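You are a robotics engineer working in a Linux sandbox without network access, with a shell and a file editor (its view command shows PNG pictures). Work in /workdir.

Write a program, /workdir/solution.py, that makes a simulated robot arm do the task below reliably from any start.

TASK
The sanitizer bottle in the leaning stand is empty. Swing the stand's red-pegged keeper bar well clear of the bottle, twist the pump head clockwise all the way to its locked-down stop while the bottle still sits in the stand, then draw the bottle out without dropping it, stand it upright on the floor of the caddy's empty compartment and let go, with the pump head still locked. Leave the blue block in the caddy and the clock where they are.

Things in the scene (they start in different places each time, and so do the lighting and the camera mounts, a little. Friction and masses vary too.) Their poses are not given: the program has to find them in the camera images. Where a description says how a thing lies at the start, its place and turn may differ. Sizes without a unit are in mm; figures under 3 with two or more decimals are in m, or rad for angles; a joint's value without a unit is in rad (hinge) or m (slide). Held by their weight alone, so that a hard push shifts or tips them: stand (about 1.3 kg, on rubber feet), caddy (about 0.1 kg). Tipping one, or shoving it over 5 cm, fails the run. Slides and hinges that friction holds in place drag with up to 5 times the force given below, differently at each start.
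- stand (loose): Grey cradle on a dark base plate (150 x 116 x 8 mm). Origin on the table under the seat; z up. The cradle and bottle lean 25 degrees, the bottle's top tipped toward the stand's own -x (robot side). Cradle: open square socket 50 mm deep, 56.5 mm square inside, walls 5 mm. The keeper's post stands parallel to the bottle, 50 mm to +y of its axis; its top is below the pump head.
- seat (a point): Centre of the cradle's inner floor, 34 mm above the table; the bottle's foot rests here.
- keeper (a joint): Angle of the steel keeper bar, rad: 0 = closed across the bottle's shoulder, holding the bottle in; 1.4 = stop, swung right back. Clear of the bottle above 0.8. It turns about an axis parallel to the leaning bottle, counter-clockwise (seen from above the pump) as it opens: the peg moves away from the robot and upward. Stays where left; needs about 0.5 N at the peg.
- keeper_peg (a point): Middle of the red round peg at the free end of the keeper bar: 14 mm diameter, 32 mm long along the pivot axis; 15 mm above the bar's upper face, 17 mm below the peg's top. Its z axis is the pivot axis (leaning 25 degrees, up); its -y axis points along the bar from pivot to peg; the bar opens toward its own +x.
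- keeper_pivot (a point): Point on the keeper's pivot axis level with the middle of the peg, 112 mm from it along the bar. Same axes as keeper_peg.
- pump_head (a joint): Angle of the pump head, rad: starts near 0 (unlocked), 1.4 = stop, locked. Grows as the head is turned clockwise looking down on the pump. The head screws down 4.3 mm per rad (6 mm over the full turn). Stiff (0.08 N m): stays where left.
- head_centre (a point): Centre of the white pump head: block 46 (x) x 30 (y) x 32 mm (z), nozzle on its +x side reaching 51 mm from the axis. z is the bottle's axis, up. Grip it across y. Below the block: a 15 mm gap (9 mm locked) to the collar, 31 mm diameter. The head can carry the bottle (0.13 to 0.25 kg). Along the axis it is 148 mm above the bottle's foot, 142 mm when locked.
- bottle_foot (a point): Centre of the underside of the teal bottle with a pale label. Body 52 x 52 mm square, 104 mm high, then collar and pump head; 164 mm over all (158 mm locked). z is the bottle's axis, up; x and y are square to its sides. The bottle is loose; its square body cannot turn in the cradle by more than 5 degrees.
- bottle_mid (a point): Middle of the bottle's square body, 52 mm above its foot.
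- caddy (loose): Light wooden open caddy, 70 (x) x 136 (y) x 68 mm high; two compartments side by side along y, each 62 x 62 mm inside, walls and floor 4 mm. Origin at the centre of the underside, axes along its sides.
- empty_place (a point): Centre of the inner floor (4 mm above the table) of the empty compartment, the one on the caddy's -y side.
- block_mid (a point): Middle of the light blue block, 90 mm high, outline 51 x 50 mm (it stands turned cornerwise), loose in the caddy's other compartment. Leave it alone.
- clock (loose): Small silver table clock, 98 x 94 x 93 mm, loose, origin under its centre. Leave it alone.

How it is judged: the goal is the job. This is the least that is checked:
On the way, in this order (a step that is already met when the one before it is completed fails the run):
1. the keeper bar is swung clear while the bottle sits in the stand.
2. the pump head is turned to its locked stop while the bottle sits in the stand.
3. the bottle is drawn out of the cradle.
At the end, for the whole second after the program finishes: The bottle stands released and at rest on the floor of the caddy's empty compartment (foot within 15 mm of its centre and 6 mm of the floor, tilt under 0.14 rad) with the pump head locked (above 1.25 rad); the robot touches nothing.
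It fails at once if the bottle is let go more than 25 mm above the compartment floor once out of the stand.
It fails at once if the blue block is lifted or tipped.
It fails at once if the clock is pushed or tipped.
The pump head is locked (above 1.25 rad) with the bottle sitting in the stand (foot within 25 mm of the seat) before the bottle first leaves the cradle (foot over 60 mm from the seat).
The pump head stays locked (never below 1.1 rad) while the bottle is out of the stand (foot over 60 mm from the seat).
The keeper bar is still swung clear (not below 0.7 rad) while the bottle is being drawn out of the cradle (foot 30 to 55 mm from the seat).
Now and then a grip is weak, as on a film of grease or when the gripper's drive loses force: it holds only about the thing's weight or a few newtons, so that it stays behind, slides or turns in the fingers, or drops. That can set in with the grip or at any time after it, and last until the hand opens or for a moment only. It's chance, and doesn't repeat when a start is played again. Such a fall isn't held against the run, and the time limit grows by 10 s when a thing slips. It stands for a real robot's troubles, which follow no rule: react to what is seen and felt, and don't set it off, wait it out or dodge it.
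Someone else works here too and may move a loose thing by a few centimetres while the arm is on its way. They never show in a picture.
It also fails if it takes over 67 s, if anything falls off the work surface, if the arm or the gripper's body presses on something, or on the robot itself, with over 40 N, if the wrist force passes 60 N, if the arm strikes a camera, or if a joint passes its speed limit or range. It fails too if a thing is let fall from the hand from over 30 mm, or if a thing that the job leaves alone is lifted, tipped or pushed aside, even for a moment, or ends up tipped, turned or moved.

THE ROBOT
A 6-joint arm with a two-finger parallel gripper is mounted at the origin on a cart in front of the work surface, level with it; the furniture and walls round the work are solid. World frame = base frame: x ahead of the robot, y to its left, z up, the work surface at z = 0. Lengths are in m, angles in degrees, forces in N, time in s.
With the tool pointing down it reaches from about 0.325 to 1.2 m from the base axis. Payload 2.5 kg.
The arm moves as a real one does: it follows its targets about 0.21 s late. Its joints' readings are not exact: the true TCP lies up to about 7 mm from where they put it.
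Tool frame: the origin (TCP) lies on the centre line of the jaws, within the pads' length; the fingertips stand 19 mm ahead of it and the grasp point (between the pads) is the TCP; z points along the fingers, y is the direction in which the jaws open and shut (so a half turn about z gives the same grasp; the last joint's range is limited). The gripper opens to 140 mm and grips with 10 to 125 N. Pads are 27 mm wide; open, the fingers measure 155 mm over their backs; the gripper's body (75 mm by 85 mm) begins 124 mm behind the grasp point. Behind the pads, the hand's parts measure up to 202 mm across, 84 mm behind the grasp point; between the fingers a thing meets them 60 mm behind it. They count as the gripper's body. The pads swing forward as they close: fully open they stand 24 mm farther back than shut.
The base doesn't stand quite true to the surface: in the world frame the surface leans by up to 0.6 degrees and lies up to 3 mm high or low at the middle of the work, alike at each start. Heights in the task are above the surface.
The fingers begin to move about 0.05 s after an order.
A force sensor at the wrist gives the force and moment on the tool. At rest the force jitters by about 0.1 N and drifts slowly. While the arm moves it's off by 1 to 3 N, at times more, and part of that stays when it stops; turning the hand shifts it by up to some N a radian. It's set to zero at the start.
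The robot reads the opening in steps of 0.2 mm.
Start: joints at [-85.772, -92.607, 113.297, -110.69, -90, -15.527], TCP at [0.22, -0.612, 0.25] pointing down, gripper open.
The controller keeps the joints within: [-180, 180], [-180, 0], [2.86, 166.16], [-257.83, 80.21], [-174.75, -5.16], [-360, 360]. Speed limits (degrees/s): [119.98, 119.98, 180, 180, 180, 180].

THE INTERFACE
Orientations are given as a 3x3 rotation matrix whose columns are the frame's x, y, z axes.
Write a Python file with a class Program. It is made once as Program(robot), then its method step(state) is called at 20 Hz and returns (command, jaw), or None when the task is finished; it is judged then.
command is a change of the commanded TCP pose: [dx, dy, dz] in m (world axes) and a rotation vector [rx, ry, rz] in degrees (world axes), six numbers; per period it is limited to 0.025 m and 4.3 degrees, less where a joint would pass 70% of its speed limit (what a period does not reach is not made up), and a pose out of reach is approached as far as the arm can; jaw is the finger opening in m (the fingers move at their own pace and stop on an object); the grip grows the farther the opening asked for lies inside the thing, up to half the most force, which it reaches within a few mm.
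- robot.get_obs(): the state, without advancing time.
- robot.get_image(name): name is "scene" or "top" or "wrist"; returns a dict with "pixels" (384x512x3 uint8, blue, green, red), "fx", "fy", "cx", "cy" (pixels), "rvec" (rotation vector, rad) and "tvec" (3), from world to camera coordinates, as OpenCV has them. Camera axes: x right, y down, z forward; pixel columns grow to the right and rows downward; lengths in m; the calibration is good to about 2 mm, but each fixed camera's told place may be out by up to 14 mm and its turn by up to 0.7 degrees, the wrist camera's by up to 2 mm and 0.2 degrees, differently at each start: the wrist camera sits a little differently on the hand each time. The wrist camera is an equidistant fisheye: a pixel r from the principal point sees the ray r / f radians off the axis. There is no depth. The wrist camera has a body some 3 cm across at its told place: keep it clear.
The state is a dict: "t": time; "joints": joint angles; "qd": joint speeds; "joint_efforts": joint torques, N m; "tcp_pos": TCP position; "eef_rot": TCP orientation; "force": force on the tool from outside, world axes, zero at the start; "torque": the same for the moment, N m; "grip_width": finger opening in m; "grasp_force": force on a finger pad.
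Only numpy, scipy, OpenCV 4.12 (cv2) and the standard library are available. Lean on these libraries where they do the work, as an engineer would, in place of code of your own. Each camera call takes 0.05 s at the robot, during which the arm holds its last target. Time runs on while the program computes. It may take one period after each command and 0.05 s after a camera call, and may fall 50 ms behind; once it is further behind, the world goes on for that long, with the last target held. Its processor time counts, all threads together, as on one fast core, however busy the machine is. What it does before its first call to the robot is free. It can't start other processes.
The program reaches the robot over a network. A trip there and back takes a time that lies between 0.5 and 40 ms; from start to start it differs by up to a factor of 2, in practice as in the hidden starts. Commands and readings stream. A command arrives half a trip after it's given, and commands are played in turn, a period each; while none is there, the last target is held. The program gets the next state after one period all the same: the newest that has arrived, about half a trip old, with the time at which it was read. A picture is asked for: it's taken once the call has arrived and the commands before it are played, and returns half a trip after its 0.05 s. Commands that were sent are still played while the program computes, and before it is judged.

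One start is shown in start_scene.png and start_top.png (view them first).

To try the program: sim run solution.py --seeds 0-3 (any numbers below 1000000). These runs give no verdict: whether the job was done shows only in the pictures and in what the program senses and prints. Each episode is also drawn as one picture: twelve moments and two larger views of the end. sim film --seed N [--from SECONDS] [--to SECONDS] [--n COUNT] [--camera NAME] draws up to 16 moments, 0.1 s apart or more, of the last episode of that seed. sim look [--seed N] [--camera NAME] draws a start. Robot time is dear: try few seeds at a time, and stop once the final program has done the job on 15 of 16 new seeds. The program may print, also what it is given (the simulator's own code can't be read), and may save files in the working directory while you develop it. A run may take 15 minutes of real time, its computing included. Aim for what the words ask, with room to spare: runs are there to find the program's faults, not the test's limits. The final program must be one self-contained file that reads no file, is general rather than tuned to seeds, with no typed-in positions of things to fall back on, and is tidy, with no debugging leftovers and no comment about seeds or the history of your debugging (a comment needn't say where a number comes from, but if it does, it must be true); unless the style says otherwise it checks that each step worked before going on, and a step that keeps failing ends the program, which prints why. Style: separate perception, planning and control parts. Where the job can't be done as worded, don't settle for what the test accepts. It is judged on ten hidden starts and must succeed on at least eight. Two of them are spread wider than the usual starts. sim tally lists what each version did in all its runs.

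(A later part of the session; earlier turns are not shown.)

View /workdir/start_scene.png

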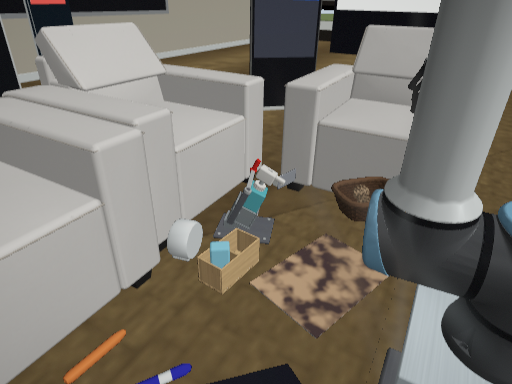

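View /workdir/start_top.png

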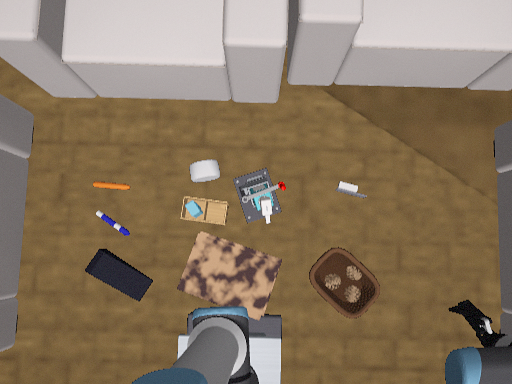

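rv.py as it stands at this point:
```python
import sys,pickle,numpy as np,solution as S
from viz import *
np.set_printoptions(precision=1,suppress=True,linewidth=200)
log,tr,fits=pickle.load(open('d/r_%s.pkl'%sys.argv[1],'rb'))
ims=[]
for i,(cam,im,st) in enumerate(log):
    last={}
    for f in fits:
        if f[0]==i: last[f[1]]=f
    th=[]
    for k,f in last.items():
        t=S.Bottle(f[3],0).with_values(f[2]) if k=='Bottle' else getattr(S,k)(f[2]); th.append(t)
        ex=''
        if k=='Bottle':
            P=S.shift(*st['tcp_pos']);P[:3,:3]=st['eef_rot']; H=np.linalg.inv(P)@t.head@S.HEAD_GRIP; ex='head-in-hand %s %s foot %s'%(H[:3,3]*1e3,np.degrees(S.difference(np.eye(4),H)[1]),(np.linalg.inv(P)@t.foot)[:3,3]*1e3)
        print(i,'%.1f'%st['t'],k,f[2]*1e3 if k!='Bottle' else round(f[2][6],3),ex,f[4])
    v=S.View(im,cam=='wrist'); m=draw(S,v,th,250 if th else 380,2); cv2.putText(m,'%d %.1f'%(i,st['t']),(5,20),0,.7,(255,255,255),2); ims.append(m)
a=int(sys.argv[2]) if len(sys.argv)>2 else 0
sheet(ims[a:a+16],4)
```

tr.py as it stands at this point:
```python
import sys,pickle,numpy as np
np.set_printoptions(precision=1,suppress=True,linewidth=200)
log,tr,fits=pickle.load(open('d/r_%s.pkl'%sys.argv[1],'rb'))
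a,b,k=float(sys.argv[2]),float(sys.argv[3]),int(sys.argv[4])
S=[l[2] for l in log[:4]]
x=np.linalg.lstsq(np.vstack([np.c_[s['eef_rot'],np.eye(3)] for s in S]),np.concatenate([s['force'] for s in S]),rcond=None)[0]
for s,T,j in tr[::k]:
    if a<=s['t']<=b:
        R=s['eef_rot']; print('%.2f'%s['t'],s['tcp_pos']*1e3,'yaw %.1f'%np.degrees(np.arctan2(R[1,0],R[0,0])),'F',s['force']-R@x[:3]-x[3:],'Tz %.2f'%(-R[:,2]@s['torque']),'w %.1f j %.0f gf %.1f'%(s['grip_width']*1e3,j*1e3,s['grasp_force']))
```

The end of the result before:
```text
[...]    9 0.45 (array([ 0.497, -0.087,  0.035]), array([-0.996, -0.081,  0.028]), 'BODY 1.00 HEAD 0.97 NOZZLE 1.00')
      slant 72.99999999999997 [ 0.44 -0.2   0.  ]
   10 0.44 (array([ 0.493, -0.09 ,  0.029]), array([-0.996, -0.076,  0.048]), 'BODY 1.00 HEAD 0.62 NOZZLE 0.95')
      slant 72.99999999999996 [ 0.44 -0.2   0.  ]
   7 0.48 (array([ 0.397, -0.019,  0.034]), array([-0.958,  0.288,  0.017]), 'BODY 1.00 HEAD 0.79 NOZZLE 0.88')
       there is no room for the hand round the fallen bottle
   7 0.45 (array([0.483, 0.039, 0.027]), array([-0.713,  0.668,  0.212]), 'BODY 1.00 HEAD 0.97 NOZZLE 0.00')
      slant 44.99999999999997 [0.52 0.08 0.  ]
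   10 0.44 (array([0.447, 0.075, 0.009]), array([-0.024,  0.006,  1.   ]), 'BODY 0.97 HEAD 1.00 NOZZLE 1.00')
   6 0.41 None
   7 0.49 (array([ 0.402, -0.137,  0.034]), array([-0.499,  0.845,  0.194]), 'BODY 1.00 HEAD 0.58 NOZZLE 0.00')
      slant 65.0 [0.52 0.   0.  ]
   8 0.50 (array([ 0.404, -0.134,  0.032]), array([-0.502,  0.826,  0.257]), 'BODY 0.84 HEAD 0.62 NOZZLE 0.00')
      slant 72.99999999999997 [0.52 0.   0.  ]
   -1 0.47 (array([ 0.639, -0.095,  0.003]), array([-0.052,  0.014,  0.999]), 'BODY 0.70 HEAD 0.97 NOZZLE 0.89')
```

```bash
cd /workdir; t(){ (cat dev.py; echo "$2"; cat inj.py) > dev_inj.py; sim run dev_inj.py --seeds $1; }
t 9 "TRIG='bottle drawn';DELAY=.1;DUR=.4;JAW=.034;SPOIL=False"
t 10 "TRIG='bottle drawn';DELAY=2;DUR=.06;JAW=.031;SPOIL=False"; cat solution.py
```

```text
seed 9: ran (58.33 s, 2.44 s of it while the program computed)
  peaks (forces smoothed over 0.04 s; joint_speed as a share of its limit): {'wrist_N': 19.22, 'joint_speed': 0.43}
  printed:
      9.3 s  keeper at 1.26 rad
     17.3 s  pump head at 1.40 rad
     19.2 s  bottle drawn out
     20.6 s  the bottle has slipped out of the fingers
     22.1 s  the bottle lies on its side
     57.0 s  done: the bottle stands in the caddy, pump head at 1.37 rad
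    log 49915
seed 9 drawn, picture: /workdir/pics/film_21_9.png
1 run
seed 10: ran (60.89 s, 1.88 s of it while the program computed)
  peaks (forces smoothed over 0.04 s; joint_speed as a share of its limit): {'wrist_N': 39.76, 'joint_speed': 0.68}
  printed:
     10.1 s  keeper at 1.28 rad
     17.9 s  pump head at 1.40 rad
     19.8 s  bottle drawn out
     22.9 s  the bottle has slipped out of the fingers
     24.4 s  the bottle lies on its side
     59.5 s  done: the bottle stands in the caddy, pump head at 1.40 rad
    log 66276
seed 10 drawn, picture: /workdir/pics/film_22_10.png
1 run
"""Open the stand's keeper, lock the pump head, and move the bottle to the caddy.

Parts of this file, in order:
  geometry    rigid transforms and the shapes of the things
  perception  fits those shapes to edges in the camera pictures
  planning    turns the poses of things into poses of the hand
  control     streams motions to the arm and watches force and grip
  task        the steps of the job, their checks and their retries

Units are m, rad, N and s. Poses are 4x4 matrices in the world frame.
"""
from collections import deque
from copy import copy
from dataclasses import dataclass
from itertools import product

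import cv2
import numpy as np
from scipy.optimize import least_squares
from scipy.spatial.transform import Rotation

cv2.setNumThreads(1)
norm = np.linalg.norm
inv = np.linalg.inv
rad = np.radians


class Failed(Exception):
    """The job cannot go on; the message says why."""


class Setback(Exception):
    """A step did not work, but the bottle can be found and tried again."""


# ------------------------------------------------------------------ geometry

def shift(x=0.0, y=0.0, z=0.0):
    pose = np.eye(4)
    pose[:3, 3] = x, y, z
    return pose


def turn(x=0.0, y=0.0, z=0.0):
    """The rotation with the given rotation vector."""
    pose = np.eye(4)
    pose[:3, :3] = cv2.Rodrigues(np.array([x, y, z], float))[0]
    return pose


def apply(pose, points):
    return points @ pose[:3, :3].T + pose[:3, 3]


def difference(start, end):
    """Translation and rotation vector, in world axes, from one pose to another."""
    rotation = Rotation.from_matrix(end[:3, :3] @ start[:3, :3].T)
    return end[:3, 3] - start[:3, 3], rotation.as_rotvec()


def displaced(pose, offset=(0, 0, 0), rotvec=(0, 0, 0)):
    """The pose moved and turned about its own origin, in world axes."""
    result = turn(*rotvec) @ pose
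    result[:3, 3] = pose[:3, 3] + offset
    return result


def heading(pose):
    return np.arctan2(pose[1, 0], pose[0, 0])


def gap(start, end):
    """Distance and angle between two poses."""
    offset, rotvec = difference(start, end)
    return norm(offset), norm(rotvec)


def tilt(pose):
    return np.arccos(np.clip(pose[2, 2], -1, 1))


LEAN = rad(25)
SEAT = shift(z=0.034) @ turn(y=-LEAN)       # in the stand's frame
PIVOT = shift(0.022, 0.050)                 # in the seat's frame
BAR_LENGTH = 0.112
BAR_TOP = 0.115
PEG_TOP = BAR_TOP + 0.032
HEAD_HEIGHT = 0.148
HEAD_PITCH = 0.0043
HEAD_STOP = 1.4
HEAD_WIDTH = 0.030
BODY_PLAY = rad(5)
BODY_WIDTH = 0.052
BODY_HEIGHT = 0.104
CADDY_HEIGHT = 0.068
EMPTY_PLACE = shift(0, -0.033, 0.004)       # in the caddy's frame
BLOCK_TOP = np.array([0, 0.033, 0.094])     # in the caddy's frame
HEAD_GRIP = turn(y=np.pi)                   # the hand in the head's frame, camera opposite the nozzle


@dataclass(eq=False)
class Part:
    """A convex piece of a thing."""
    points: np.ndarray      # their convex hull is the shape
    cue: str                # the colour cue that is higher inside its outline than outside
    traced: bool = True     # whether its outline is matched to the picture
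    solid: bool = True      # whether it hides what lies behind it
    least: int = 8          # outline points that must match for it to count as fully seen


def box(x, y, z, radius=0.0):
    """Hull points of a box with the given ranges and rounded edges."""
    corners = np.array(list(product(*[(lo + radius, hi - radius) for lo, hi in (x, y, z)])))
    if not radius:
        return corners
    outward = np.array(list(product((-1, 1), repeat=3)))
    fan = np.array([d for d in product((0, 1), repeat=3) if any(d)], float)
    fan /= norm(fan, axis=1, keepdims=True)
    return (corners[:, None] + radius * outward[:, None] * fan).reshape(-1, 3)


def cylinder(x, y, z, radius):
    angles = np.linspace(0, 2 * np.pi, 20, endpoint=False)
    return np.array([(x + radius * np.cos(a), y + radius * np.sin(a), h) for a in angles for h in z])


def plus_minus(half):
    return -half, half


PLATE = Part(box((-0.0865, 0.0635), (-0.050, 0.066), (0.0, 0.008)), "slate", least=60)
CRADLE = Part(box(plus_minus(0.033), plus_minus(0.033), (-0.010, 0.050)), "grey", traced=False)
POST = Part(cylinder(0, 0, (0.0, BAR_TOP), 0.008), "grey", traced=False)
HUB = Part(cylinder(0, 0, (0.107, 0.116), 0.0095), "pale")
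BAR = Part(box(plus_minus(0.005), (-BAR_LENGTH, 0), (0.109, BAR_TOP)), "pale")
PEG_FLANGE = Part(cylinder(0, -BAR_LENGTH, (0.109, 0.116), 0.0095), "red")
PEG = Part(cylinder(0, -BAR_LENGTH, (BAR_TOP, PEG_TOP), 0.007), "red")
BODY = Part(box(plus_minus(0.026), plus_minus(0.026), (0, BODY_HEIGHT), 0.003), "teal")
COLLAR = Part(cylinder(0, 0, (BODY_HEIGHT, 0.117), 0.0155), "pale", traced=False)
HEAD = Part(box(plus_minus(0.023), plus_minus(0.015), plus_minus(0.016), 0.0035), "pale", least=20)
NOZZLE = Part(box((0.020, 0.050), plus_minus(0.007), (0.009, 0.013), 0.002), "pale")
RIM = Part(box(plus_minus(0.035), plus_minus(0.068), (CADDY_HEIGHT,) * 2), "wood", solid=False, least=50)
OPENING = Part(box(plus_minus(0.031), plus_minus(0.031), (CADDY_HEIGHT,) * 2), "shade", solid=False)
WALLS = Part(box(plus_minus(0.035), plus_minus(0.068), (0, CADDY_HEIGHT - 0.002)), "brown", traced=False)
BLOCK = Part(cylinder(*BLOCK_TOP[:2], (0.004, BLOCK_TOP[2]), 0.024), "blue", traced=False)
CLOCK = Part(box(plus_minus(0.05), plus_minus(0.05), (0, 0.093)), "pale", traced=False)
FINGER_TIP = Part(box(plus_minus(0.0135), (0.016, 0.025), (-0.03, 0.019)), "black", traced=False)
FINGER_ROOT = Part(box(plus_minus(0.018), (0.017, 0.06), (-0.12, -0.03)), "black", traced=False)


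def head_on_foot(angle):
    """The pump head's pose on the bottle; unlocked, its nozzle points along the bottle's -x."""
    return shift(z=HEAD_HEIGHT - HEAD_PITCH * angle) @ turn(z=np.pi - angle)


class Thing:
    """A shape set by a vector of values, of which the first three move it in the world.

    SPREAD says how far each value may be expected to lie from a guess. After a fit,
    matches tells for each part which of its outline points were found in the picture.
    """

    def __init__(self, values):
        self.values = np.array(values, float)
        self.matches = {}

    def with_values(self, values):
        other = copy(self)
        Thing.__init__(other, values)
        return other

    def varied(self, index, choices):
        """Copies with one of the values set to each choice."""
        return [self.with_values(np.r_[self.values[:index], c, self.values[index + 1:]]) for c in choices]

    def support(self, *parts):
        """The share of these parts' visible outline that the picture bears out."""
        matched = np.concatenate([self.matches[part] for part in parts])
        return matched.sum() / max(len(matched), *[part.least for part in parts])

    def shows(self, *parts, share=0.6):
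        return self.support(*parts) >= share


class Furniture(Thing):
    """A thing standing on the surface. Its values begin with x, y, z, yaw and two leans."""
    YAW = 3

    @property
    def pose(self):
        return shift(*self.values[:3]) @ turn(*self.values[4:6]) @ turn(z=self.values[self.YAW])

    def moved_to(self, point):
        return self.with_values(np.r_[point[:2], self.values[2:]])


class Stand(Furniture):
    """Further value: the keeper's angle."""
    KEEPER = 6
    SPREAD = np.array([0.02, 0.02, 0.006, 0.2, 0.008, 0.008, 0.2])

    @property
    def keeper(self):
        return self.values[self.KEEPER]

    @property
    def seat(self):
        return self.pose @ SEAT

    def bar(self, angle):
        return self.seat @ PIVOT @ turn(z=angle)

    def parts(self):
        bar = self.bar(self.keeper)
        return ([(PLATE, self.pose), (CRADLE, self.seat)]
                + [(part, bar) for part in (POST, HUB, BAR, PEG_FLANGE, PEG)])


class Caddy(Furniture):
    SPREAD = np.array([0.02, 0.02, 0.004, 0.2, 0.004, 0.004])

    @property
    def place(self):
        return self.pose @ EMPTY_PLACE

    def parts(self):
        pose = self.pose
        return ([(part, pose) for part in (RIM, WALLS, BLOCK)]
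                + [(OPENING, pose @ shift(y=y)) for y in (-0.033, 0.033)])


class Bottle(Thing):
    """Values: the head's shift and turn from a reference pose, and the head's angle."""
    ANGLE = 6
    SPREAD = np.array([0.004, 0.004, 0.004, 0.03, 0.03, 0.15, 0.15])
    SPREAD_HELD = np.array([0.003, 0.003, 0.003, 0.01, 0.08, 0.01, 0.1])
    SPREAD_LOOSE = np.array([0.01, 0.01, 0.01, 0.15, 0.15, 0.15, 0.05])

    def __init__(self, head, angle):
        super().__init__(np.r_[np.zeros(6), angle])
        self.reference = head

    @classmethod
    def on(cls, foot, angle):
        return cls(foot @ head_on_foot(angle), angle)

    def is_seen(self):
        return self.shows(BODY) and self.shows(HEAD, NOZZLE, share=0.5)

    def merit(self):
        return self.support(BODY) + self.support(HEAD, NOZZLE)

    @property
    def angle(self):
        return self.values[self.ANGLE]

    @property
    def head(self):
        return displaced(self.reference, self.values[:3]) @ turn(*self.values[3:6])

    @property
    def foot(self):
        return self.head @ inv(head_on_foot(self.angle))

    def parts(self):
        head, foot = self.head, self.foot
        return [(BODY, foot), (COLLAR, foot), (HEAD, head), (NOZZLE, head)]


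class Fingers:
    """The fingers shut on the pump head, which hide part of the picture."""

    def __init__(self, hand):
        self.hand = hand

    def parts(self):
        return [(part, self.hand @ turn(z=side)) for part in (FINGER_TIP, FINGER_ROOT) for side in (0, np.pi)]


# ---------------------------------------------------------------- perception

class View:
    """One picture, with its camera model and colour cues."""

    def __init__(self, image, fisheye):
        self.fisheye = fisheye
        self.focal = np.array([image["fx"], image["fy"]])
        self.centre = np.array([image["cx"], image["cy"]])
        self.from_world = shift(*np.ravel(image["tvec"])) @ turn(*np.ravel(image["rvec"]))
        self.eye = inv(self.from_world)[:3, 3]
        self.pixels = np.ascontiguousarray(image["pixels"])
        blue, green, red = cv2.split(self.pixels.astype(np.float32))
        brightest = np.maximum(np.maximum(blue, green), red)
        teal = 250 * (np.minimum(green, blue) - red) / (brightest + 50)
        self.cues = {"red": red - np.maximum(green, blue),
                     "teal": teal,
                     "slate": blue - red,
                     "pale": np.minimum(np.minimum(blue, green), red) - np.maximum(teal, 0),
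                     "wood": (red + green) / 2,
                     "shade": -(red + green) / 2}
        black = (brightest < 52).astype(np.uint8)
        fingers = cv2.morphologyEx(black, cv2.MORPH_OPEN, np.ones((5, 5), np.uint8))
        self.clear = 1 - cv2.dilate(fingers, np.ones((7, 7), np.uint8))

    def project(self, points):
        local = apply(self.from_world, points)
        if self.fisheye:
            radius = np.hypot(local[..., 0], local[..., 1]) + 1e-12
            scale = np.arctan2(radius, local[..., 2]) / radius
        else:
            scale = 1 / local[..., 2]
        return local[..., :2] * scale[..., None] * self.focal + self.centre

    def point_at(self, pixel, height):
        """The point at the given height that a pixel sees."""
        xy = (pixel - self.centre) / self.focal
        angle = norm(xy)
        ray = np.r_[xy * np.sinc(angle / np.pi), np.cos(angle)] if self.fisheye else np.r_[xy, 1]
        ray = self.from_world[:3, :3].T @ ray
        return self.eye + ray * (height - self.eye[2]) / ray[2]

    def blobs(self, mask, height, least_area, most_area=np.inf):
        """Centres of the mask's blobs within the arm's reach, the largest first."""
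        _, _, stats, centres = cv2.connectedComponentsWithStats(mask.astype(np.uint8))
        areas = stats[1:, cv2.CC_STAT_AREA]
        points = [self.point_at(centres[1 + i], height) for i in np.argsort(-areas)
                  if least_area <= areas[i] <= most_area]
        return [p for p in points if p[0] > 0 and 0.3 < norm(p[:2]) < 1.1]


def sample(image, pixels):
    if not pixels.size:
        return np.zeros(pixels.shape[:2])
    pixels = pixels.astype(np.float32)
    return cv2.remap(image, pixels[..., 0], pixels[..., 1], cv2.INTER_LINEAR)


def depth_of(part, pose, eye, points):
    """Where each sight line meets the part's bounding box, as a share of the way to its point."""
    to_local = inv(pose)
    start = apply(to_local, eye)
    rays = apply(to_local, points) - start + 1e-12
    bounds = np.array([part.points.min(0) - 0.001, part.points.max(0) + 0.001])
    crossings = (bounds[:, None] - start) / rays
    enter, leave = crossings.min(0).max(1), crossings.max(0).min(1)
    return np.where(enter < leave, enter, np.inf)


class Outline:
    """Points on the visible outlines of a thing's parts, with their outward image normals."""

    def __init__(self, view, thing, others=(), spacing=0.003):
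        parts = thing.parts()
        solids = [(p, pose) for p, pose in parts + [q for o in others for q in o.parts()] if p.solid]
        pieces = [(i, *self.silhouette(view, part, pose, spacing))
                  for i, (part, pose) in enumerate(parts) if part.traced]
        owner = np.concatenate([np.full(len(points), i) for i, points, _ in pieces])
        local = np.concatenate([points for _, points, _ in pieces])
        along = np.concatenate([tangents for _, _, tangents in pieces])
        self.owner, self.local = owner, local
        world = self.placed(thing)
        pixels = view.project(world)
        tangent = view.project(world + 1e-4 * along) - pixels
        normals = tangent[:, ::-1] * [1, -1] / norm(tangent, axis=1, keepdims=True)
        part_of = np.array([part for part, _ in parts])[owner]
        seen = sample(view.clear, pixels[None])[0] > 0
        cue = np.array([part.cue for part in part_of])
        for part, pose in solids:
< truncated lines 393-908 >
...25
SQUEEZE = 0.012             # how far inside a thing the fingers are sent
JAW_ROUND_PEG = 0.034
JAW_ROUND_HEAD = 0.07
JAW_ROUND_BODY = 0.085


class Program:
    def __init__(self, robot):
        self.robot = robot
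        self.arm = Arm()
        self.stand = self.caddy = self.bottle = None
        self.clocks, self.bare_spots = [], []
        self.seated = True
        self.foot_in_hand = None
        self.script = self.run()

    def step(self, state):
        self.arm.update(state)
        try:
            return next(self.script), self.arm.jaw
        except StopIteration:
            return None
        except Failed as reason:
            self.say(f"giving up: {reason}")
            return None

    def say(self, text):
        print(f"{self.arm.state['t']:5.1f} s  {text}")

    def run(self):
        self.survey()
        yield from self.open_keeper()
        for _ in range(BOTTLE_TRIES):
            try:
                if self.seated:
                    yield from self.take_from_stand()
                    yield from self.put_in_caddy(foot_before_stand(self.stand))
                elif tilt(self.bottle.foot) < rad(40):
                    yield from self.take_from_surface()
                    yield from self.put_in_caddy(upright_foot(self.held_foot()[:3, 3], heading(self.held_foot())))
                else:
                    yield from self.stand_up()
            except Setback as reason:
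                self.say(reason)
            yield from self.let_go()
            yield from self.find_bottle()
            if is_in_place(self.bottle.foot, self.caddy):
                if self.bottle.angle < HEAD_UNLOCKED:
                    raise Failed("the bottle is in the caddy, but its pump head has come unlocked")
                self.say(f"done: the bottle stands in the caddy, pump head at {self.bottle.angle:.2f} rad")
                return
        raise Failed("the bottle is still not in the caddy after repeated tries")

    # Looking

    def look(self, camera="wrist"):
        return View(self.robot.get_image(camera), fisheye=camera == "wrist")

    def survey(self):
        for _ in range(TRIES):
            view = self.look("top")
            self.stand, self.caddy = find_stand(view), find_caddy(view)
            if self.stand and self.caddy:
                self.clocks, self.bare_spots = find_clocks(view), find_bare_spots(view)
                self.bottle = seated_bottle(self.stand, 0)
                return
        raise Failed(f"the {'caddy' if self.stand else 'stand'} is not found in the top picture")

    def watch_stand(self, view):
        """Update the stand and the bottle in it; False if they are not both seen."""
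        stand, bottle = see_stand(view, self.stand, self.bottle.angle)
        self.stand, self.bottle = stand or self.stand, bottle or self.bottle
        return bottle is not None

    def watch_resting_bottle(self, view):
        if self.seated:
            return self.watch_stand(view)
        bottle = see_loose_bottle(view, self.bottle, [self.stand, self.caddy])
        self.bottle = bottle or self.bottle
        return bottle is not None

    def watch_held_bottle(self, view, others=()):
        if self.arm.is_empty():
            raise Setback("the bottle has slipped out of the fingers")
        bottle = see_held_bottle(view, self.arm.pose, self.bottle.angle, others)
        if bottle:
            self.foot_in_hand = inv(self.arm.pose) @ bottle.foot
        self.bottle = bottle or Bottle.on(self.held_foot(), self.bottle.angle)
        return bottle is not None

    def find_bottle(self):
        """Look for the released bottle: from where the hand is, then from high above."""
        arm, last = self.arm, self.bottle.foot[:3, 3]
        lookouts = [lookout_hand(p) for p in (last, last * 0.75, self.stand.pose[:3, 3], self.caddy.pose[:3, 3])]
        faces_down = tilt(arm.target) > rad(145)
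        for hand in [None] * int(faces_down) + lookouts:
            if hand is not None:
                yield from arm.glide(at_height(arm.target, hand[2, 3]))
                arm.jaw = JAW_OPEN
                yield from arm.move(hand)
            view = self.look()
            self.seated = norm(last - self.stand.seat[:3, 3]) < 0.2 and self.watch_stand(view)
            if self.seated:
                return
            if norm(last - self.caddy.place[:3, 3]) < 0.2:
                self.caddy = see_caddy(view, self.caddy, [self.bottle]) or self.caddy
            if self.watch_resting_bottle(view):
                return
            bottle = find_loose_bottle(view, self.stand, self.caddy)
            if bottle:
                self.bottle = bottle
                return
        raise Failed("the bottle is nowhere to be seen")

    # Reaching and gripping

    def hover_over(self, grip):
        """Go to just short of grip(), and look again until it no longer changes."""
        rise = 0.0
        for _ in range(TRIES + 1):
            yield from self.arm.move(displaced(backed_off(grip()), (0, 0, rise)))
            seen = self.watch_resting_bottle(self.look())
            if seen and self.is_lined_up(grip()):
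                return
            rise = 0.0 if seen else rise + HOVER
        raise (Failed if self.seated else Setback)("the bottle cannot be made out where it was")

    def is_lined_up(self, grip):
        distance, angle = gap(self.arm.target, backed_off(grip))
        return distance < 0.02 and angle < 0.3

    def descend(self, grip, jaw):
        """From the hover, bring the fingers round a thing; True if they touch something on the way."""
        self.arm.jaw = jaw
        yield from self.arm.glide(backed_off(grip, 0.045))
        return (yield from self.arm.move(grip, speed=0.07, until=self.arm.bump(5)))

    def grip_head(self):
        arm = self.arm
        if not self.is_lined_up(head_hand(self.bottle)):
            yield from self.hover_over(lambda: head_hand(self.bottle))
        if (yield from self.descend(head_hand(self.bottle), JAW_ROUND_HEAD)):
            raise Setback("the fingers touched something on the way to the pump head")
        self.watch_resting_bottle(self.look())
        distance, angle = gap(arm.target, head_hand(self.bottle))
        if distance > 0.01 or angle > 0.2:
            raise Setback("the pump head is not between the fingers")
        if distance > 0.0015:
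            yield from arm.move(head_hand(self.bottle))
        yield from arm.set_jaw(HEAD_WIDTH - SQUEEZE)
        if not arm.grips(HEAD_WIDTH):
            raise Setback("the grip on the pump head is not firm")
        self.foot_in_hand = inv(arm.pose) @ self.bottle.foot

    def held_foot(self):
        return self.arm.pose @ self.foot_in_hand

    def hand_for(self, foot):
        return foot @ inv(self.foot_in_hand)

    def carry(self, *feet, **pace):
        if (yield from self.arm.move(*map(self.hand_for, feet), until=self.arm.is_empty, **pace)):
            self.bottle = Bottle.on(self.held_foot(), self.bottle.angle)
            raise Setback("the bottle has slipped out of the fingers")

    def lower(self, foot, speed):
        """Move the held bottle to a pose; True if it touches something or is lost first."""
        bump = self.arm.bump(2.5 + 40 * speed)
        return (yield from self.arm.move(self.hand_for(foot), speed=speed,
                                         until=lambda: bump() or self.arm.is_empty()))

    def let_go(self):
        arm = self.arm
        yield from arm.set_jaw(min(max(JAW_ROUND_HEAD, arm.state["grip_width"] + 0.025), JAW_ROUND_BODY))
        yield from arm.move(backed_off(arm.target), speed=0.15)

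    # The steps of the job

    def open_keeper(self):
        arm = self.arm
        for _ in range(TRIES):
            yield from self.hover_over(lambda: peg_hand(self.stand, self.stand.keeper))
            stand, start = self.stand, self.stand.keeper
            if not (yield from self.descend(peg_hand(stand, start), JAW_ROUND_PEG)):
                yield from arm.set_jaw(0.017)
                swing = KEEPER_OPEN - start
                yield from arm.follow(lambda u: peg_hand(stand, start + u * swing), abs(swing) / rad(50), arm.bump(9))
                yield from arm.settle()
                yield from arm.set_jaw(JAW_ROUND_PEG)
            yield from arm.glide(backed_off(arm.target))
            arm.jaw = JAW_OPEN
            yield from self.hover_over(lambda: head_hand(self.bottle))
            self.say(f"keeper at {self.stand.keeper:.2f} rad")
            if self.stand.keeper > KEEPER_CLEAR and self.stand.shows(BAR, PEG, share=0.4):
                return
        raise Failed("the keeper does not swing clear")

    def take_from_stand(self):
        if self.stand.keeper < KEEPER_CLEAR:
            yield from self.open_keeper()
        yield from self.grip_head()
        yield from self.lock_pump()
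        yield from self.draw_out()

    def lock_pump(self):
        """Turn briskly until the stop is near, then slowly until the torque rises."""
        arm, stand, start = self.arm, self.stand, self.bottle.angle
        torques = []

        def grip_yields():
            torques.append(arm.twist_torque)
            return not arm.grips(HEAD_WIDTH)

        def twist(first, last, rate, until):
            return ((yield from arm.follow(lambda u: twist_hand(stand, first + u * (last - first)),
                                           abs(last - first) / rate, until))
                    or (yield from arm.settle(until)))

        yield from arm.glide(twist_hand(stand, start), speed=0.05)
        if start < HEAD_LOCKED:
            if (yield from twist(start, HEAD_STOP, rad(45), grip_yields)):
                raise Setback("the grip gave way while turning the pump head")
            limit = np.percentile(torques, 75) + 0.15
            yield from twist(HEAD_STOP, HEAD_STOP + BODY_PLAY + rad(5), rad(7),
                             lambda: arm.twist_torque > limit or grip_yields())
        yield from arm.move(twist_hand(stand, HEAD_STOP))
        self.bottle = Bottle(arm.pose @ HEAD_GRIP, HEAD_STOP)
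        seen = self.watch_held_bottle(self.look(), [stand])
        if not (seen and arm.grips(HEAD_WIDTH) and self.bottle.angle > HEAD_LOCKED):
            raise Setback("the pump head is not seen locked in a firm grip")
        self.say(f"pump head at {self.bottle.angle:.2f} rad")

    def draw_out(self):
        """Draw the bottle up the cradle, checking before it leaves that it comes along."""
        arm, seat = self.arm, self.stand.seat
        home, held = arm.target, self.foot_in_hand
        jammed = yield from arm.move(displaced(home, 0.028 * seat[:3, 2]), speed=0.08, until=arm.bump(8))
        self.watch_held_bottle(self.look(), [self.stand])
        slid = self.foot_in_hand[2, 3] - held[2, 3]
        if jammed or slid > 0.004 or not arm.grips(HEAD_WIDTH):
            yield from arm.move(backed_off(home, max(slid, 0)), speed=0.03, until=arm.bump(4))
            raise Setback("the bottle does not come out with the hand")
        self.seated = False
        yield from arm.glide(displaced(home, 0.075 * seat[:3, 2]), speed=0.12)
        self.say("bottle drawn out")

    def take_from_surface(self):
        if clearance(head_hand(self.bottle)) < 0:
            raise Failed("the bottle stands too near the arm's base to be gripped")
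        yield from self.grip_head()
        foot = self.held_foot()
        yield from self.carry(displaced(foot, (0, 0, max(CARRY_HEIGHT - foot[2, 3], 0.02))), speed=0.12)

    def put_in_caddy(self, start):
        """Carry the bottle from an upright start pose and lower it until it meets the caddy's floor."""
        goal = foot_over_place(self.caddy, CARRY_HEIGHT, back=0.03)
        yield from self.carry(*carry_path(start, goal, self.stand, self.caddy, self.clocks),
                              speed=0.25, turn_rate=rad(60))
        for _ in range(TRIES):
            yield from self.line_up_over_place()
            for height, speed in ((CADDY_HEIGHT - 0.01, 0.015), (0.005, 0.06), (-0.007, 0.005)):
                if (yield from self.lower(foot_over_place(self.caddy, height), speed)):
                    break
            self.watch_held_bottle(self.look(), [self.caddy])
            height = (inv(self.caddy.place) @ self.held_foot())[2, 3]
            if height < 0.008:
                return
            self.say(f"the bottle is held up {height * 1000:.0f} mm above the caddy's floor")
            yield from self.carry(displaced(self.held_foot(), (0, 0, 0.11 - height)), speed=0.1)
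        raise Failed("the bottle does not go into the compartment")

    def line_up_over_place(self):
        """Bring the foot just above the compartment, seeing the bottle and the caddy in the same picture."""
        back = 0.03
        for _ in range(2 * TRIES):
            view = self.look()
            self.watch_held_bottle(view)
            caddy = see_caddy(view, self.caddy, [self.bottle])
            if caddy is None:
                back += 0.04
                yield from self.carry(foot_over_place(self.caddy, CARRY_HEIGHT + back / 2, back))
                continue
            self.caddy = caddy
            goal = foot_over_place(caddy, CADDY_HEIGHT + 0.003)
            offset, rotvec = difference(self.held_foot(), goal)
            if norm(offset[:2]) < 0.002 and abs(offset[2]) < 0.005 and norm(rotvec) < rad(2):
                return
            if norm(offset[:2]) > 0.008:
                goal = foot_over_place(caddy, BLOCK_TOP[2] + 0.008)
                rise = goal[2, 3] - self.held_foot()[2, 3]
                if rise > 0.005:
                    yield from self.carry(displaced(self.held_foot(), (0, 0, rise)), speed=0.12)
            yield from self.carry(goal, speed=0.12)
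        raise Failed("the bottle cannot be lined up with the caddy")

    def stand_up(self):
        """Set a fallen bottle on its foot, so that it can be taken by the head again."""
        arm = self.arm
        self.say("the bottle lies on its side")
        grip, stood = righting_plan(self.bottle, self.stand, self.caddy, self.clocks, self.bare_spots)
        arm.jaw = JAW_ROUND_BODY
        yield from arm.glide(at_height(backed_off(self.bottle.foot @ grip), OVER_STAND_HEIGHT))
        yield from self.hover_over(lambda: self.bottle.foot @ grip)
        if (yield from self.descend(self.bottle.foot @ grip, JAW_ROUND_BODY)):
            raise Setback("the fingers touched something on the way to the fallen bottle")
        yield from arm.set_jaw(BODY_WIDTH - SQUEEZE)
        if not arm.grips(BODY_WIDTH):
            raise Setback("the grip on the fallen bottle is not firm")
        self.foot_in_hand = inv(grip)
        yield from self.carry(at_height(self.held_foot(), OVER_STAND_HEIGHT), at_height(stood, OVER_STAND_HEIGHT),
                              at_height(stood, 0.014), speed=0.25)
        yield from self.lower(at_height(stood, -0.01), 0.008)
        self.bottle = Bottle.on(self.held_foot(), self.bottle.angle)
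```

```bash
cd /workdir; python3 rv.py 66276 6 | tail -22; python3 tr.py 66276 24 60 1 | awk -F'F \\[' '{split($2,a,"]"); n=split(a[1],f," "); if (f[1]^2+f[2]^2+f[3]^2>49) print}' | head -30
```

View /workdir/m.png

```text
2 10.1 Stand [ 633.1  120.6   -0.8 -412.4    1.4    8.2 1276.1]  {'PLATE': 1.0, 'HUB': 1.0, 'BAR': 1.0, 'PEG_FLANGE': 0.62, 'PEG': 1.0}
2 10.1 Bottle 0.055 head-in-hand [-3.   1.9 59.6] [ 1.1 -0.2 -1. ] foot [ -3.5  -0.8 207.4] {'BODY': 1.0, 'HEAD': 1.0, 'NOZZLE': 1.0}
3 12.0 Stand [ 633.3  120.3   -0.1 -413.3    3.6    5.2 1280.7]  {'PLATE': 1.0, 'HUB': 1.0, 'BAR': 1.0, 'PEG_FLANGE': 0.5, 'PEG': 0.8}
3 12.0 Bottle 0.054 head-in-hand [ 0.7  0.3 -0.6] [-0.1 -0.1 -0. ] foot [  0.5   0.6 147.2] {'BODY': 1.0, 'HEAD': 1.0, 'NOZZLE': 1.0}
4 17.9 Bottle 1.403 head-in-hand [ 0.2 -1.6 -0.6] [ 0.1  0.3 -0.1] foot [  0.9  -1.7 141.4] {'BODY': 1.0, 'HEAD': 0.45, 'NOZZLE': 1.0}
5 19.0 Bottle 1.399 head-in-hand [ 0.2 -1.7 -0.6] [ 0.  -0.2 -0.1] foot [ -0.1  -1.7 141.4] {'BODY': 1.0, 'HEAD': 0.55, 'NOZZLE': 1.0}
6 24.4 Caddy [ 523.  -246.5    5.8  239.4   -3.    -0.5]  {'RIM': 1.0, 'OPENING': 0.89}
6 24.4 Bottle 1.398 head-in-hand [-24.9  -1.1 308.3] [ 32.7 -92.1  17.3] foot [-145.5  -74.   290.4] {'BODY': 0.99, 'HEAD': 0.0, 'NOZZLE': 0.0}
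7 29.0 Bottle 1.392 head-in-hand [52.  -6.2 51.6] [  8.3 -73.8 -10.9] foot [-84.6  -6.3  90.3] {'BODY': 0.99, 'HEAD': 0.68, 'NOZZLE': 0.0}
8 42.4 Stand [ 632.8  122.3    1.1 -418.4    0.4    5.6 1284.2]  {'PLATE': 0.98, 'HUB': 1.0, 'BAR': 1.0, 'PEG_FLANGE': 0.38, 'PEG': 0.75}
8 42.4 Bottle 1.411 head-in-hand [ 24.9 -10.3 178.1] [ -0.7  -0.9 -54.8] foot [ 23.8  -7.9 320. ] {'BODY': 0.87, 'HEAD': 0.86, 'NOZZLE': 0.0}
9 44.2 Bottle 1.402 head-in-hand [-3.5  1.2 59.3] [ 0.3 -0.2 -0.6] foot [ -4.1   0.5 201.2] {'BODY': 0.88, 'HEAD': 0.89, 'NOZZLE': 0.0}
10 45.9 Bottle 1.4 head-in-hand [-0.6  0.6 -0.4] [-0.1  0.2 -0.1] foot [ -0.2   0.8 141.6] {'BODY': 0.97, 'HEAD': 0.97, 'NOZZLE': 0.0}
11 50.6 Bottle 1.384 head-in-hand [-0.6 -1.6 -0.1] [-0.4  0.1 -0.3] foot [ -0.2  -0.6 141.9] {'BODY': 1.0, 'HEAD': 0.45, 'NOZZLE': 0.24}
11 50.6 Caddy [ 521.6 -248.2    5.8  240.2   -0.7   -0.1]  {'RIM': 1.0, 'OPENING': 0.8}
12 51.9 Bottle 1.384 head-in-hand [-1.  -1.8  0.8] [-0.5  0.3 -0.1] foot [ -0.3  -0.6 142.8] {'BODY': 1.0, 'HEAD': 0.4, 'NOZZLE': 0.24}
12 51.9 Caddy [ 521.2 -248.3    4.6  236.9    0.5   -1.1]  {'RIM': 1.0, 'OPENING': 0.71}
13 53.1 Bottle 1.379 head-in-hand [-0.9 -1.7  0.7] [-0.4  0.2 -0.4] foot [ -0.4  -0.6 142.7] {'BODY': 1.0, 'HEAD': 0.45, 'NOZZLE': 0.06}
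13 53.1 Caddy [ 521.  -248.9    4.   238.     0.4   -1.3]  {'RIM': 1.0, 'OPENING': 0.67}
14 57.7 Bottle 1.377 head-in-hand [-0.2 -1.7 -0.7] [-0.2 -0.8 -0.1] foot [ -2.1  -1.3 141.4] {'BODY': 1.0, 'HEAD': 0.4, 'NOZZLE': 0.06}
15 59.5 Caddy [ 521.  -249.     4.3  237.8    2.9   -1.5]  {'RIM': 0.95, 'OPENING': 0.72}
15 59.5 Bottle 1.402 head-in-hand [ 1.3 -2.2 59.4] [-0.4 -1.5  0. ] foot [ -2.5  -1.1 201.3] {'BODY': 1.0, 'HEAD': 0.87, 'NOZZLE': 0.11}
37.06 [514.3  -5.6  90.3] yaw 45.0 F [-3.   2.5 14.6] Tz -0.04 w 50.5 j 40 gf 63.4
37.11 [514.5  -5.7  90.1] yaw 44.9 F [-5.   4.  30.1] Tz -0.07 w 50.5 j 40 gf 63.8
37.16 [514.7  -5.9  90. ] yaw 44.9 F [-5.7  5.  41.9] Tz -0.11 w 50.5 j 40 gf 64.1
37.21 [514.9  -6.   90. ] yaw 44.9 F [-5.   4.4 38.6] Tz -0.09 w 50.5 j 40 gf 64.2
37.26 [514.8  -6.   90.1] yaw 44.9 F [-3.1  3.2 27.9] Tz 0.01 w 50.5 j 40 gf 63.8
37.31 [514.7  -6.   90.2] yaw 45.0 F [-1.   1.8 18.3] Tz 0.13 w 50.5 j 40 gf 63.5
37.36 [514.7  -6.   90.3] yaw 45.0 F [ 0.7  0.8 11.5] Tz 0.23 w 50.5 j 75 gf 63.3
37.41 [514.6  -6.   90.3] yaw 45.1 F [1.7 0.3 7.5] Tz 0.27 w 50.5 j 75 gf 63.2
```

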